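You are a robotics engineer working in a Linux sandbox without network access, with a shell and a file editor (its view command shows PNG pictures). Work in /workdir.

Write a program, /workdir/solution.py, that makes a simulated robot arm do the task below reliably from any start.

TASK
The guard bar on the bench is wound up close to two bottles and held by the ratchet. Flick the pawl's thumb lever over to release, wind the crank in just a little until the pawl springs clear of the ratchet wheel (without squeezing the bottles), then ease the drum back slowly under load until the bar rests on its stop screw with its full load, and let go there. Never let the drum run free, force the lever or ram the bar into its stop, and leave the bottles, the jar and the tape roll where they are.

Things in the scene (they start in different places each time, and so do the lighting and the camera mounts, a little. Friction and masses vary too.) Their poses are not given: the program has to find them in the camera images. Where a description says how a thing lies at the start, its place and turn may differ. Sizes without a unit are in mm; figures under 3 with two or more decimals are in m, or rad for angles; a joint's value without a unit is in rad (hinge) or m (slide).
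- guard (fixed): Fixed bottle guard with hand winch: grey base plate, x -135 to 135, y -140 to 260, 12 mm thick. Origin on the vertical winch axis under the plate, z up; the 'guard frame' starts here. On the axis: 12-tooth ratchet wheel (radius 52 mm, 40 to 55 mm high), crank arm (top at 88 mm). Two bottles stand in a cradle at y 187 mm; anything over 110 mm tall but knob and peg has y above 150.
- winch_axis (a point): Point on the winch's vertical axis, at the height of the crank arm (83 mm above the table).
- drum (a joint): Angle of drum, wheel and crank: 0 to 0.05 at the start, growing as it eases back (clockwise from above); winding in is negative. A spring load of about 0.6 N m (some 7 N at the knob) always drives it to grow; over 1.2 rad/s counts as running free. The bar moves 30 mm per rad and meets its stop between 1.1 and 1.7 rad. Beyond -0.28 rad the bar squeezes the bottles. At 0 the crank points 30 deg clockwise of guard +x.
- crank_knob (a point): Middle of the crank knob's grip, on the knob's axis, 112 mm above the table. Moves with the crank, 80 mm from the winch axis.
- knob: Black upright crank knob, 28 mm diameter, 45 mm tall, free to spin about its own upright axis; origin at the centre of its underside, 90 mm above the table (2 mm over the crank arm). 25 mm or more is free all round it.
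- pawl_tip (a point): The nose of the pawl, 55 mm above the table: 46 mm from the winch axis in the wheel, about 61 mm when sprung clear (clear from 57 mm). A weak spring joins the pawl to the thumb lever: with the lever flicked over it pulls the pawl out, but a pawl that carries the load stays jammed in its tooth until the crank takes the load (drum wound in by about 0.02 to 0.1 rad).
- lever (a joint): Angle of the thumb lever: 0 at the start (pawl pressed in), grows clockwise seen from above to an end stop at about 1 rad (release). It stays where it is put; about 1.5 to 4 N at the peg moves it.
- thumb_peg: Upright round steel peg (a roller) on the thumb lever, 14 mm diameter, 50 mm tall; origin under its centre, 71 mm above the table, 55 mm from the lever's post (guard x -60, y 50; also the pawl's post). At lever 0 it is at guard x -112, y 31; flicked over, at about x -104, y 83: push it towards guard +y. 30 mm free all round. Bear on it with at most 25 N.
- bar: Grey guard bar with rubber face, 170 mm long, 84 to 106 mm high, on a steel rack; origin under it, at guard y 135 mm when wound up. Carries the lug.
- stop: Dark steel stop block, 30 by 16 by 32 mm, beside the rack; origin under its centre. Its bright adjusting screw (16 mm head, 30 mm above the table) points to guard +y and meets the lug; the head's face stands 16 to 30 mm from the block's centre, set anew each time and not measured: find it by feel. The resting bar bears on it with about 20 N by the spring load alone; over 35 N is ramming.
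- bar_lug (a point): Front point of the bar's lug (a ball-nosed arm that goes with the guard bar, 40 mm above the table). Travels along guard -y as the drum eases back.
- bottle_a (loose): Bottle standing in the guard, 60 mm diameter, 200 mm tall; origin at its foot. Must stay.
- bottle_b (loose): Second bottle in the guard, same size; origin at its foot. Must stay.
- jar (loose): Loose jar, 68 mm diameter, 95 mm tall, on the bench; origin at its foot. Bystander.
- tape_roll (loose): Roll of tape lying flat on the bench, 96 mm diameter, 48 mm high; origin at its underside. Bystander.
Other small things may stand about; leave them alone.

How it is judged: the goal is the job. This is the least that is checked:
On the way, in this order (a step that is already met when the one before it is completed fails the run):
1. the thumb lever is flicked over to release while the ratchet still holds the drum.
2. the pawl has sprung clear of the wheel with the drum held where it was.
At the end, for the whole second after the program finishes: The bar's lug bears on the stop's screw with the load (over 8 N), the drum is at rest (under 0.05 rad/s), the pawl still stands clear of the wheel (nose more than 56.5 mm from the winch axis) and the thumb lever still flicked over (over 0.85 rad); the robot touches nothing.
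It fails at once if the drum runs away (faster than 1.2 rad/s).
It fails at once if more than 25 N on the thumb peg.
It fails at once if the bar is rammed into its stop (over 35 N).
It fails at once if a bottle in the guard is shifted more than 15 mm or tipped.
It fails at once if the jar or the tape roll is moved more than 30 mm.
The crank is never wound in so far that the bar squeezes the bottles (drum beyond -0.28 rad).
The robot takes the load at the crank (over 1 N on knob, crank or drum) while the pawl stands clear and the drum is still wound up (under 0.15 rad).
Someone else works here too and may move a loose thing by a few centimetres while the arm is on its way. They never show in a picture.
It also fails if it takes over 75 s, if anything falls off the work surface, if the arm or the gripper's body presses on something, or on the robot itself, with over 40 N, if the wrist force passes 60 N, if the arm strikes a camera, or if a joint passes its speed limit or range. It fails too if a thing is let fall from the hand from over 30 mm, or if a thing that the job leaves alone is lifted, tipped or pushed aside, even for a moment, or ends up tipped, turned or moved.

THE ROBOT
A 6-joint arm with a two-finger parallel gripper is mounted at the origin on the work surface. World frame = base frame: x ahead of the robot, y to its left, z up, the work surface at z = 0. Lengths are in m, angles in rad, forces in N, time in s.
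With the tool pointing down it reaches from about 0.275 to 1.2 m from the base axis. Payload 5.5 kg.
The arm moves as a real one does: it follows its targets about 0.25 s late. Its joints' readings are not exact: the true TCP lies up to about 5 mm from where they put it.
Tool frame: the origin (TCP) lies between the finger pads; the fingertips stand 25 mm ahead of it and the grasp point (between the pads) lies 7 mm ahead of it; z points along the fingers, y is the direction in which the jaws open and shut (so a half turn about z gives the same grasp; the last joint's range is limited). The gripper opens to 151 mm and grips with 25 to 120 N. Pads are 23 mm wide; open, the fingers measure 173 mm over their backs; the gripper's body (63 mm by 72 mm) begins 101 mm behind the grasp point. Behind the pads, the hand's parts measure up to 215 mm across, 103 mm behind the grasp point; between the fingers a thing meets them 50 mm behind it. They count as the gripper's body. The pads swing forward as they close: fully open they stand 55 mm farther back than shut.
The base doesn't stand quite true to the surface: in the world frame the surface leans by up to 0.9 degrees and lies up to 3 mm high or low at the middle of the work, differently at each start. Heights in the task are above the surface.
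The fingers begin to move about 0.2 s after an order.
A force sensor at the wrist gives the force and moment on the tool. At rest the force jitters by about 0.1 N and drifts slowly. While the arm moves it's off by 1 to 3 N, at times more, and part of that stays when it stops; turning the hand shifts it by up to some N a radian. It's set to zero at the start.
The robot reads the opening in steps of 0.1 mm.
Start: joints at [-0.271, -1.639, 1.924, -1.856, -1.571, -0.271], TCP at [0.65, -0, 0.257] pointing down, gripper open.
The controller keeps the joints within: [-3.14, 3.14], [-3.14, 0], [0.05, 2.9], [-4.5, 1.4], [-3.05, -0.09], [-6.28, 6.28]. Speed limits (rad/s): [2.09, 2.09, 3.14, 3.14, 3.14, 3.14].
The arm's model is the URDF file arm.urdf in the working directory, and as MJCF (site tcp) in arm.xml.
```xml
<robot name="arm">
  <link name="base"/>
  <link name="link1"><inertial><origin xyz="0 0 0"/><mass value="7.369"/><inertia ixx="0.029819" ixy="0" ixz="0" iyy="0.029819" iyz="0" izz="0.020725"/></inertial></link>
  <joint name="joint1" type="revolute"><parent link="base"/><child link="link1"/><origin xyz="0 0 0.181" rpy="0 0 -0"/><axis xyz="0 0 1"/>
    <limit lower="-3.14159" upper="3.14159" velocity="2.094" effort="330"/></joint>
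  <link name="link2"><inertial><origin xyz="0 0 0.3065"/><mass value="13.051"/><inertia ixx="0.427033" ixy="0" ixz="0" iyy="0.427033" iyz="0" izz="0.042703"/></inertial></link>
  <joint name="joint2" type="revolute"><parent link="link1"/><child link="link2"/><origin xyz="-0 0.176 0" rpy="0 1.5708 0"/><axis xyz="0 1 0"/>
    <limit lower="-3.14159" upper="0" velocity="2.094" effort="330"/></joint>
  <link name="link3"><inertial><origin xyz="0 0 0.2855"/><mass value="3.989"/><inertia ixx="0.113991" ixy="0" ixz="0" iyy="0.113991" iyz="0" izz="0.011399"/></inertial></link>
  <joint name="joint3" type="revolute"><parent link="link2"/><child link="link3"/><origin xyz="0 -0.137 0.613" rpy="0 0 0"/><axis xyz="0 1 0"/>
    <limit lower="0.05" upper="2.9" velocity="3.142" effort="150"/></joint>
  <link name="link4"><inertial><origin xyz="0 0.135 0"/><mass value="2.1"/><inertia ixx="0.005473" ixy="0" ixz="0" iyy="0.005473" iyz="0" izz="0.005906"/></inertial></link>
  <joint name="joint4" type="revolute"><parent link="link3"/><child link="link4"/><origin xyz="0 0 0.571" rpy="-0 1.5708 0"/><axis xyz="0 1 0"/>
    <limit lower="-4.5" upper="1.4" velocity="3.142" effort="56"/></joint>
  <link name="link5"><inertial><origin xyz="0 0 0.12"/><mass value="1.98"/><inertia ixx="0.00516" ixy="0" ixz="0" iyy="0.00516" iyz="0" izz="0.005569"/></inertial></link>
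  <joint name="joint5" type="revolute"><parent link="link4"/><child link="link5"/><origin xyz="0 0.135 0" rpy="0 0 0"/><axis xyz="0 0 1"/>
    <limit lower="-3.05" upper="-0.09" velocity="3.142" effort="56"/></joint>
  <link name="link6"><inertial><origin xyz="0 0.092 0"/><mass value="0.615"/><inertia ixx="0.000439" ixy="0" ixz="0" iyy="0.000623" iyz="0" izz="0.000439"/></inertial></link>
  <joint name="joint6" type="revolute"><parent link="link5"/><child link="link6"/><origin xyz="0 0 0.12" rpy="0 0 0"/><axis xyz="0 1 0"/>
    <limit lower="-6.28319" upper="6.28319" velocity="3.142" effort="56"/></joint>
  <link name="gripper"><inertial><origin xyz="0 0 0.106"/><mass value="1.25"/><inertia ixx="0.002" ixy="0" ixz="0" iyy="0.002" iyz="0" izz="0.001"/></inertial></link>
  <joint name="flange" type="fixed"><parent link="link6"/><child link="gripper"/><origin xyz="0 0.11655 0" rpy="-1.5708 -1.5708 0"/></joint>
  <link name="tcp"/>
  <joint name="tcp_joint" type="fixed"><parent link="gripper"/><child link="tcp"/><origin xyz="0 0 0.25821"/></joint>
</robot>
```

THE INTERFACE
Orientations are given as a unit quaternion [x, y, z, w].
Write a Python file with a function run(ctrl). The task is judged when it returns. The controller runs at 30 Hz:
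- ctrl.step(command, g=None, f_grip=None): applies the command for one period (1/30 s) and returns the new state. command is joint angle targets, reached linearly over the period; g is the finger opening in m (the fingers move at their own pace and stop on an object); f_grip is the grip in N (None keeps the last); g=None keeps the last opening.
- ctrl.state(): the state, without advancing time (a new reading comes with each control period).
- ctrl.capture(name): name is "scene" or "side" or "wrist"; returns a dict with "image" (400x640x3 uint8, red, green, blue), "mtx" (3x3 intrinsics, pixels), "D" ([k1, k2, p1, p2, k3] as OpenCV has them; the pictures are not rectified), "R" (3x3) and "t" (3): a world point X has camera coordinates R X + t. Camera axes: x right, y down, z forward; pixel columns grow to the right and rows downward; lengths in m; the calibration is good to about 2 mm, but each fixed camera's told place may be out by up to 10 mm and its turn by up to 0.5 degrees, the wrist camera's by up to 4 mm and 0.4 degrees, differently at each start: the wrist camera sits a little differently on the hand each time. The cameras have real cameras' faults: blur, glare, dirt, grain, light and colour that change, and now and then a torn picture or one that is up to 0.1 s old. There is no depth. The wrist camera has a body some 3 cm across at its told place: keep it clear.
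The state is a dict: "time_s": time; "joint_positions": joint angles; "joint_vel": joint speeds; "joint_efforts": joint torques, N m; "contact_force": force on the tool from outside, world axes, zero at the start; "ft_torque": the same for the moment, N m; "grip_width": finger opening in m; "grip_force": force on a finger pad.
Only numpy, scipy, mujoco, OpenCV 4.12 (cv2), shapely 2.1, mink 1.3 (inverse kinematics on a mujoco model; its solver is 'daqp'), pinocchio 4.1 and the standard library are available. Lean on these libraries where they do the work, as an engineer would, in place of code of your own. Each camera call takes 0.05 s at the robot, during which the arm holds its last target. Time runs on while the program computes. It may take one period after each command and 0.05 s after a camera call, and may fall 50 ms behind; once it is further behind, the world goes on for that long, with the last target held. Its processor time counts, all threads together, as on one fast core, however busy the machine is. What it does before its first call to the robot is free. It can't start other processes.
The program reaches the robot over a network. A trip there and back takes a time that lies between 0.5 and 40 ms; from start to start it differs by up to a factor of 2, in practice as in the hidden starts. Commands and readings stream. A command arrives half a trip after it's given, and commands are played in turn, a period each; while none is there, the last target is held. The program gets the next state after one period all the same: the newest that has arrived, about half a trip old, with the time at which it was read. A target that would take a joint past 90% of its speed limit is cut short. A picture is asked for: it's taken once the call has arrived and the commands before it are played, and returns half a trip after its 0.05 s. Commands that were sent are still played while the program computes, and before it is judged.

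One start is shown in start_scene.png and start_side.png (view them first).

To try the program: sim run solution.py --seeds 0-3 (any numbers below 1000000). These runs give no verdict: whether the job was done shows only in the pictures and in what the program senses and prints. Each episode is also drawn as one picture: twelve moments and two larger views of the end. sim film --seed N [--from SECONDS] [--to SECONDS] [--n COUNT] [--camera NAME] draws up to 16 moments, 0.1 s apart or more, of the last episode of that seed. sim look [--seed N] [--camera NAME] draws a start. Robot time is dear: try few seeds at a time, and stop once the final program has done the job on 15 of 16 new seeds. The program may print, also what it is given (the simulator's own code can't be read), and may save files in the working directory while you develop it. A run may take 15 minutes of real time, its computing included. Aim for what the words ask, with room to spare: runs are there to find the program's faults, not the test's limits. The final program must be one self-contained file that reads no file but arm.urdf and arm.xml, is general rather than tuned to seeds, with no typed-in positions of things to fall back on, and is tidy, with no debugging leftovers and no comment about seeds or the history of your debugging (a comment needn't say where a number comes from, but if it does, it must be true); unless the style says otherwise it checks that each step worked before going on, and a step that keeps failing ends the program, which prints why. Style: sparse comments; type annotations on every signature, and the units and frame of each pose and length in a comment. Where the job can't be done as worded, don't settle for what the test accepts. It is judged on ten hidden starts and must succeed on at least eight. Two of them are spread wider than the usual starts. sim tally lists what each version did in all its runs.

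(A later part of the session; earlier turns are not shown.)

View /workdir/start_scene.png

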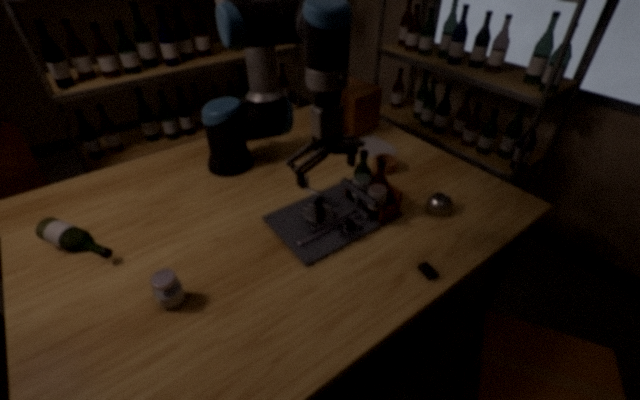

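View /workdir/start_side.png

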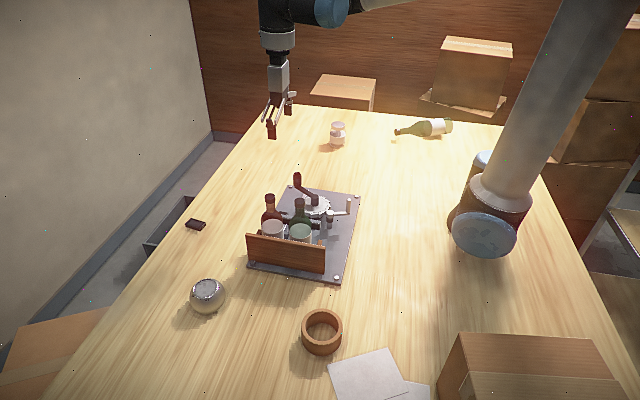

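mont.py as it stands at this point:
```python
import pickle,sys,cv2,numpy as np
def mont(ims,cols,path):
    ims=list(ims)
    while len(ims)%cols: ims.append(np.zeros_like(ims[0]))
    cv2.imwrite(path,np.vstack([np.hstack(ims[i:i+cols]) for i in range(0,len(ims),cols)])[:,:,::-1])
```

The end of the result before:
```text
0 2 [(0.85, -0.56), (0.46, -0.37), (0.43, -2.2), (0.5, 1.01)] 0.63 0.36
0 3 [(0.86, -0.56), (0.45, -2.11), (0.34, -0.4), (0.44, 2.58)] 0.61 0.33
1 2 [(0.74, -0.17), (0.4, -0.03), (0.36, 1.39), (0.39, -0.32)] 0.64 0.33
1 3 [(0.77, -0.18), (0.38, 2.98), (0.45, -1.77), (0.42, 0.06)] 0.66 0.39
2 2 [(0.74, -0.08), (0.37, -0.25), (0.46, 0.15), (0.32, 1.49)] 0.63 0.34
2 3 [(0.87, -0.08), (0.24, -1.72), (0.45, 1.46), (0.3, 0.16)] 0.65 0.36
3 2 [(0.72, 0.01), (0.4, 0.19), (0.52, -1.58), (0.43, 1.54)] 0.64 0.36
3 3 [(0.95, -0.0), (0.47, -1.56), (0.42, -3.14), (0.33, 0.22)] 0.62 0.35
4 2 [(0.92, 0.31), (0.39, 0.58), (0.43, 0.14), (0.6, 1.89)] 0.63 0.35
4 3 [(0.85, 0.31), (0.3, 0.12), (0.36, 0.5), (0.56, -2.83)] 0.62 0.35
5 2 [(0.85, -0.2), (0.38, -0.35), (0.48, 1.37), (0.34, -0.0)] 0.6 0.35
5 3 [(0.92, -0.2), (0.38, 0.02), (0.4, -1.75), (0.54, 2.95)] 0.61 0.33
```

```bash
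cd /workdir; cat solution.py devtail.py > dev.py; sim run dev.py --seeds 0
cat > plot.py <<'E'
import pickle,sys,numpy as np,cv2
def panel(t,ys,lo,hi,title,W=1700,H=260):
    im=np.full((H,W,3),255,np.uint8); X=lambda v:((v-t[0])/(t[-1]-t[0])*(W-50)+45).astype(int); Y=lambda v:np.clip((hi-v)/(hi-lo)*(H-20)+5,0,H).astype(int)
    for v in np.linspace(lo,hi,7): y=int(Y(np.array(v))); cv2.line(im,(45,y),(W,y),(220,)*3); cv2.putText(im,'%.2f'%v,(0,y+4),0,.4,(0,0,0))
    for v in np.arange(np.ceil(t[0]),t[-1]): x=int(X(np.array(v))); cv2.line(im,(x,0),(x,H),(235,)*3); cv2.putText(im,'%d'%v,(x,H-2),0,.35,(0,0,0))
    for y,c in zip(ys,[(0,0,255),(0,150,0),(255,0,0),(0,0,0)]): cv2.polylines(im,[np.c_[X(t),Y(y)].astype(np.int32)],False,c)
    cv2.putText(im,title,(60,18),0,.5,(0,0,0)); return im
ims=[]
for f in sys.argv[1:]:
    L=[e for e in pickle.load(open(f,'rb'))['log'] if 'angle' in e]; g=lambda k:np.array([e[k] for e in L]); t=g('time_s')
    ims.append(panel(t,[g('load'),g('grip_force'),g('contact_force')[:,2],g('meas')*5],-3,15,f+' load(r) grip(g) fz(b) 5*angle(k)'))
    if len(sys.argv)==2:
        ims+=[panel(t,g('contact_force').T,-12,12,'F'),panel(t,g('ft_torque').T,-3,3,'T'),panel(t,[g('angle'),g('meas'),g('grip_width')*20],-.3,1.8,'ang')]
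cv2.imwrite('pics/plot.png',np.vstack(ims))
E
python plot.py $(ls -t data/r*.pkl|head -1)
```

View /workdir/pics/plot.png

```text
seed 0: ran (43.66 s, 1.18 s of it while the program computed)
  peaks (forces smoothed over 0.04 s; joint_speed as a share of its limit): {'wrist_N': 12.96, 'joint_speed': 0.57}
  printed:
    survey [(0.87, array([ 0.554, -0.085,  0.   , -0.076])), (0.4, array([ 0.59 , -0.084,  0.002,  1.467])), (0.47, array([ 0.561, -0.085,  0.006, -1.638])), (0.35, array([ 0.544, -0.085, -0.002,  0.136]))]
    fit 0.7883771929824561 [ 5.556e+02 -8.400e+01  1.400e+00 -7.610e+01  1.700e+00 -5.700e+00
      2.460e+01  7.000e-01 -5.000e-01 -6.000e+00 -1.000e+00  2.400e+00
      1.900e+00 -3.000e-01]
    lever True 1.0613712566108853 1.0897674418604653 20.2917
    crank 25.125
    wound 8.149089546492167 28.9917
    data/r46359.pkl
seed 0 drawn, picture: /workdir/pics/film_8_0.png
1 run
```

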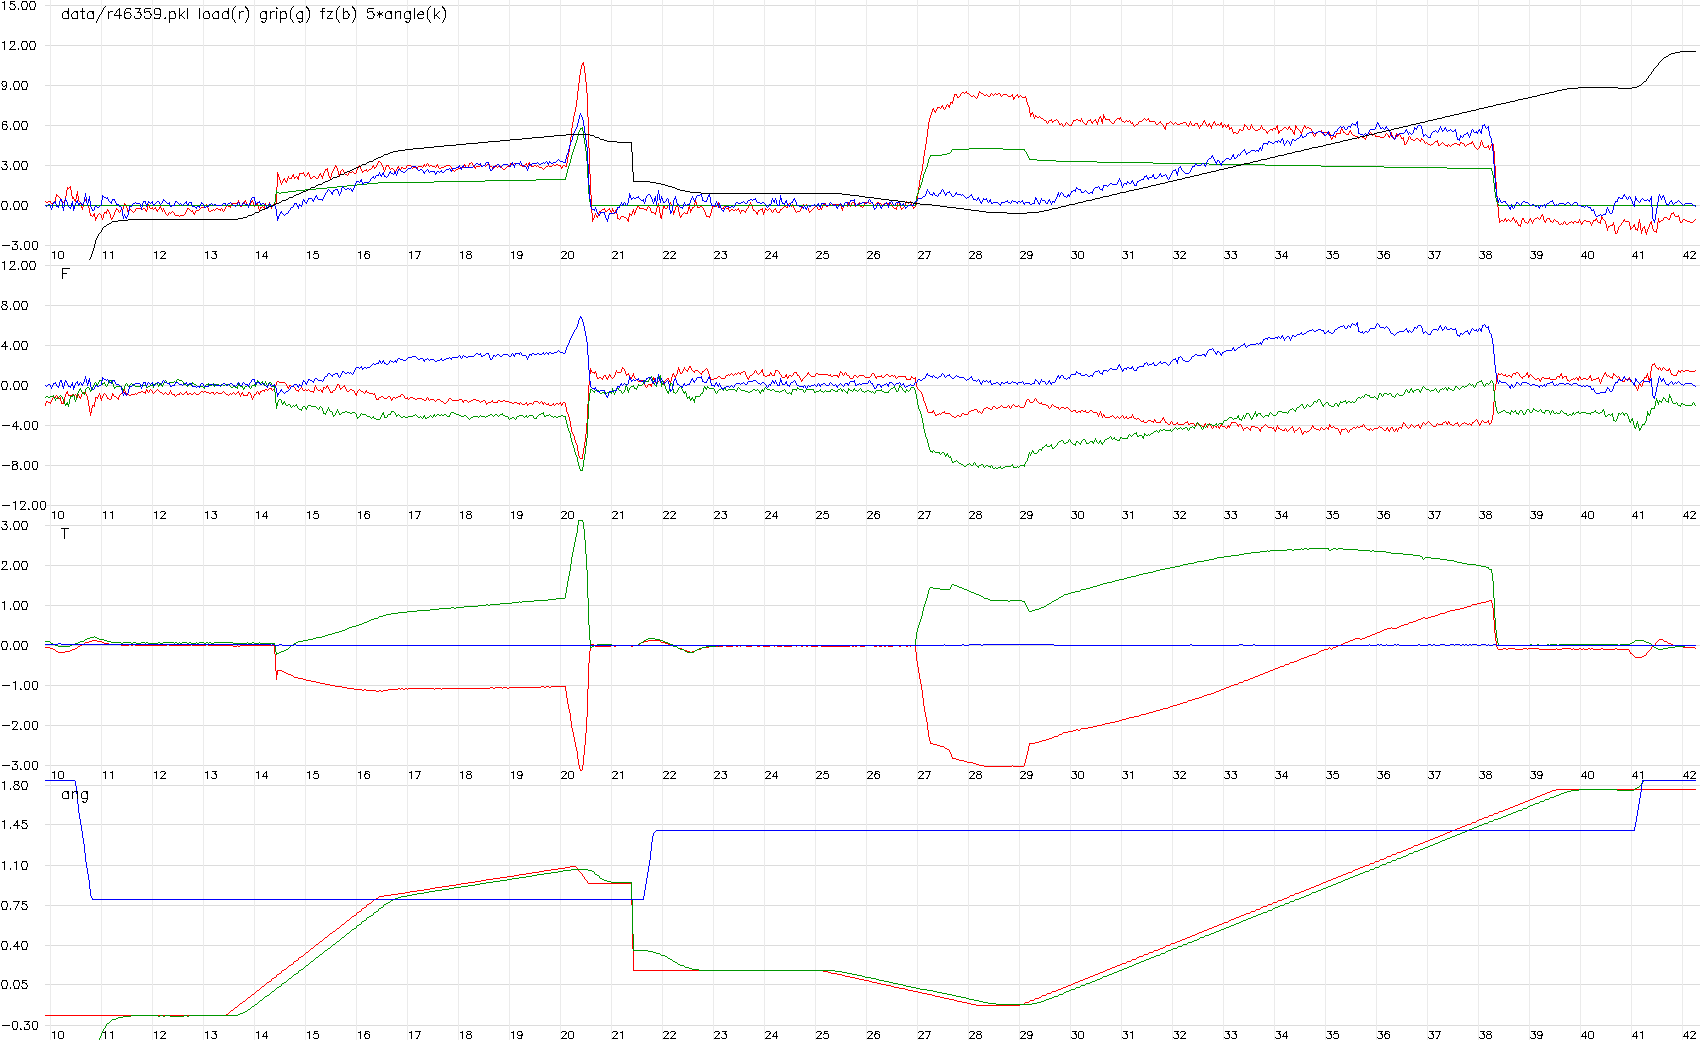

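View /workdir/pics/film_8_0.png

```bash
cd /workdir; python -c "
from mont import *
d=pickle.load(open('data/r46359.pkl','rb'))
mont([cv2.resize(d['shots'][i]['image'][0:300,140:500],None,fx=2.5,fy=2.5,interpolation=cv2.INTER_CUBIC) for i in (2,4,6,8)],2,'pics/m0.png')
np.set_printoptions(precision=3,suppress=True)
for e in d['log']:
  t=e['time_s']
  if 14.3<t<14.5 or 19.95<t<20.6 or 26.85<t<27.3 or 38.1<t<38.45: print(round(t,2),np.array([e['angle'],e['meas'],e['load'],e['grip_force'],e['grip_width']]),e['ft_torque'])
"; sim film --seed 0 --from 13 --to 41 --n 12 --camera side
```

View /workdir/pics/m0.png

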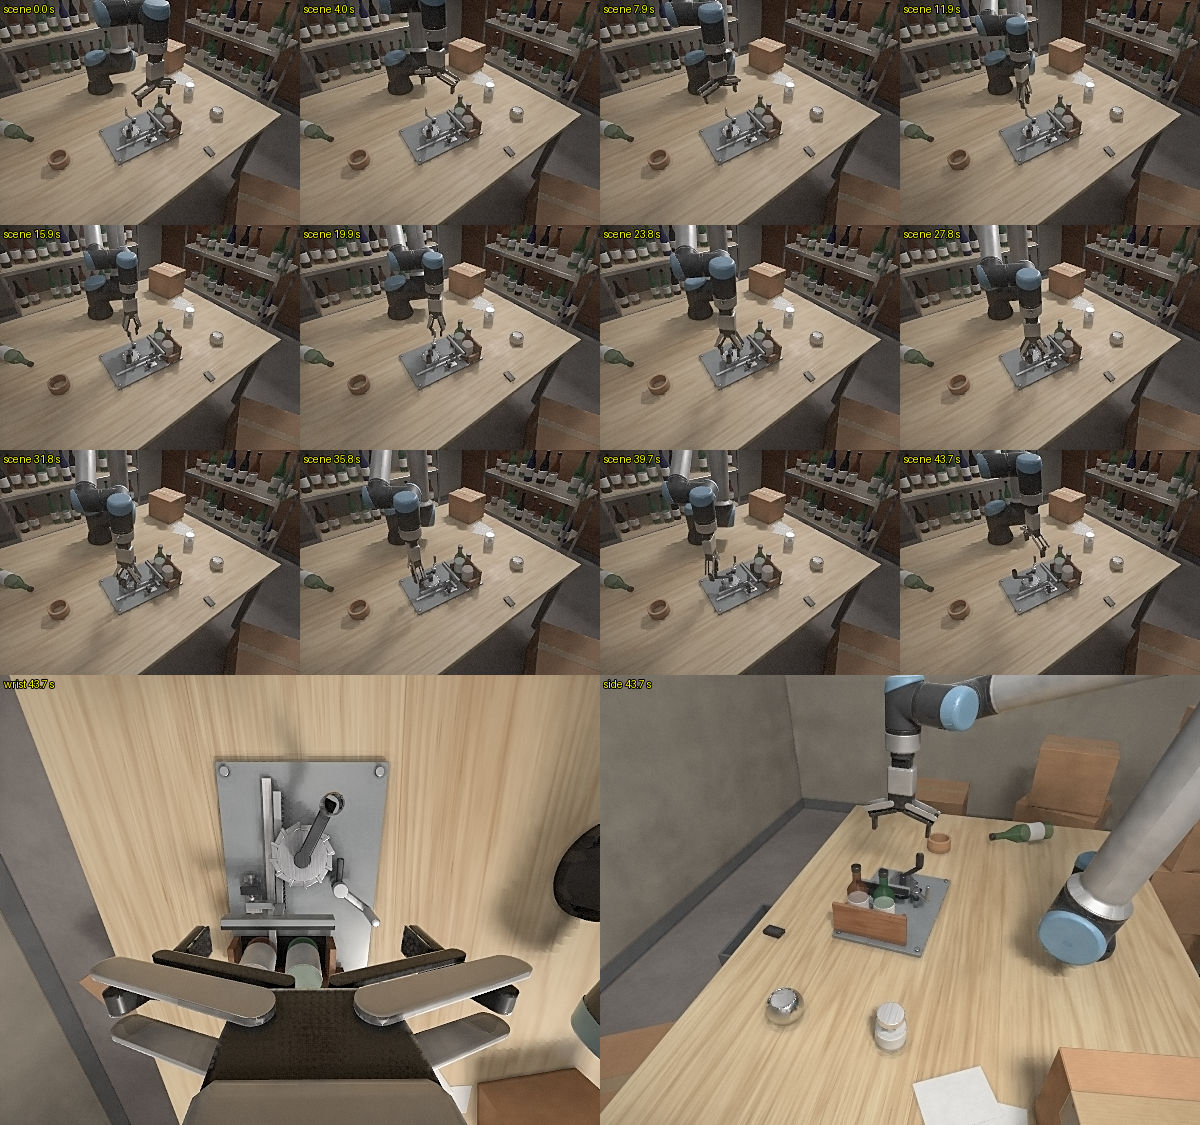

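```text
14.32 [ 0.092 -0.018 -0.231  0.     0.04 ] [-0.009  0.044 -0.   ]
14.36 [ 0.104 -0.006 -0.13   0.     0.04 ] [-0.007  0.036  0.007]
14.39 [0.115 0.005 0.139 0.    0.04 ] [-0.011  0.039 -0.   ]
14.43 [0.127 0.017 0.167 1.105 0.04 ] [-0.853 -0.234 -0.003]
14.46 [0.138 0.027 2.463 0.907 0.04 ] [-0.642 -0.203 -0.001]
14.49 [0.15  0.038 2.008 0.894 0.04 ] [-0.626 -0.198  0.005]
19.96 [1.067 1.041 2.969 1.909 0.04 ] [-1.04   1.155 -0.012]
19.99 [1.069 1.043 2.957 1.911 0.04 ] [-1.039  1.153 -0.013]
20.02 [1.071 1.045 2.762 1.914 0.04 ] [-1.038  1.163 -0.014]
20.06 [1.073 1.048 2.957 1.916 0.04 ] [-1.031  1.167 -0.01 ]
20.09 [1.076 1.05  2.86  1.919 0.04 ] [-1.029  1.177 -0.009]
20.12 [1.078 1.053 2.858 2.324 0.04 ] [-1.269  1.381 -0.007]
20.16 [1.08  1.055 3.798 2.806 0.04 ] [-1.538  1.653 -0.01 ]
20.19 [1.083 1.056 4.599 3.236 0.04 ] [-1.772  1.901 -0.011]
20.23 [1.085 1.057 5.477 3.671 0.04 ] [-2.012  2.146 -0.009]
20.26 [1.087 1.059 6.498 4.104 0.04 ] [-2.247  2.386 -0.01 ]
20.29 [1.09  1.06  7.124 4.534 0.04 ] [-2.486  2.63  -0.011]
20.32 [1.071 1.061 8.156 4.961 0.04 ] [-2.722  2.865 -0.009]
20.36 [1.052 1.062 8.876 5.393 0.04 ] [-2.956  3.123 -0.002]
20.39 [1.034 1.064 9.976 5.771 0.04 ] [-3.138  3.321 -0.012]
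20.43 [ 1.015  1.065 10.622  5.777  0.04 ] [-3.115  3.338 -0.011]
20.46 [ 0.996  1.064 10.683  5.307  0.04 ] [-2.891  3.031 -0.012]
20.49 [0.977 1.061 9.664 4.374 0.04 ] [-2.388  2.497 -0.014]
20.52 [0.959 1.058 8.009 2.949 0.04 ] [-1.602  1.697 -0.012]
20.56 [0.94  1.053 5.223 1.148 0.04 ] [-0.602  0.689 -0.02 ]
20.59 [0.94  1.048 1.387 0.    0.04 ] [ 0.022 -0.05  -0.019]
26.86 [0.002 0.034 0.279 0.    0.07 ] [-0.026 -0.012 -0.009]
26.89 [-0.001  0.03   0.133  0.     0.07 ] [-0.024 -0.011 -0.011]
26.93 [-0.004  0.027 -0.231  0.     0.07 ] [-0.02  -0.006 -0.008]
26.96 [-0.008  0.024 -0.112  0.     0.07 ] [-0.016 -0.005 -0.007]
26.99 [-0.011  0.02   0.085  0.533  0.07 ] [-0.306  0.284 -0.019]
27.02 [-0.014  0.017  1.062  1.003  0.07 ] [-0.638  0.465 -0.012]
27.06 [-0.017  0.015  2.113  1.394  0.07 ] [-0.907  0.616 -0.018]
27.09 [-0.021  0.013  2.661  1.806  0.07 ] [-1.181  0.76  -0.012]
27.12 [-0.024  0.01   3.449  2.209  0.07 ] [-1.462  0.908 -0.011]
27.16 [-0.027  0.008  4.298  2.603  0.07 ] [-1.728  1.054 -0.013]
27.19 [-0.031  0.005  5.337  2.995  0.07 ] [-1.979  1.201 -0.007]
27.23 [-0.034  0.002  6.042  3.373  0.07 ] [-2.246  1.337 -0.011]
27.26 [-0.037  0.     6.623  3.682  0.07 ] [-2.462  1.435 -0.011]
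27.29 [-0.041 -0.002  7.115  3.695  0.07 ] [-2.474  1.438 -0.006]
38.12 [1.512 1.46  4.306 2.727 0.07 ] [1.07  1.959 0.01 ]
38.16 [1.518 1.466 4.311 2.725 0.07 ] [ 1.087  1.946 -0.001]
38.19 [1.524 1.472 4.456 2.723 0.07 ] [1.092 1.945 0.003]
38.23 [1.53  1.478 4.18  2.708 0.07 ] [ 1.105  1.898 -0.003]
38.26 [1.535 1.484 4.546 2.705 0.07 ] [ 1.112  1.887 -0.003]
38.29 [1.541 1.49  4.544 2.146 0.07 ] [0.873 1.513 0.007]
38.33 [1.547 1.497 3.533 1.179 0.07 ] [0.417 0.837 0.001]
38.36 [1.553 1.502 1.099 0.301 0.07 ] [-0.012  0.227 -0.002]
38.39 [ 1.559  1.506 -0.533  0.     0.07 ] [-0.107 -0.018 -0.01 ]
38.42 [ 1.565  1.51  -1.311  0.     0.07 ] [-0.105 -0.014 -0.005]
picture: /workdir/pics/part_0_0.png
```

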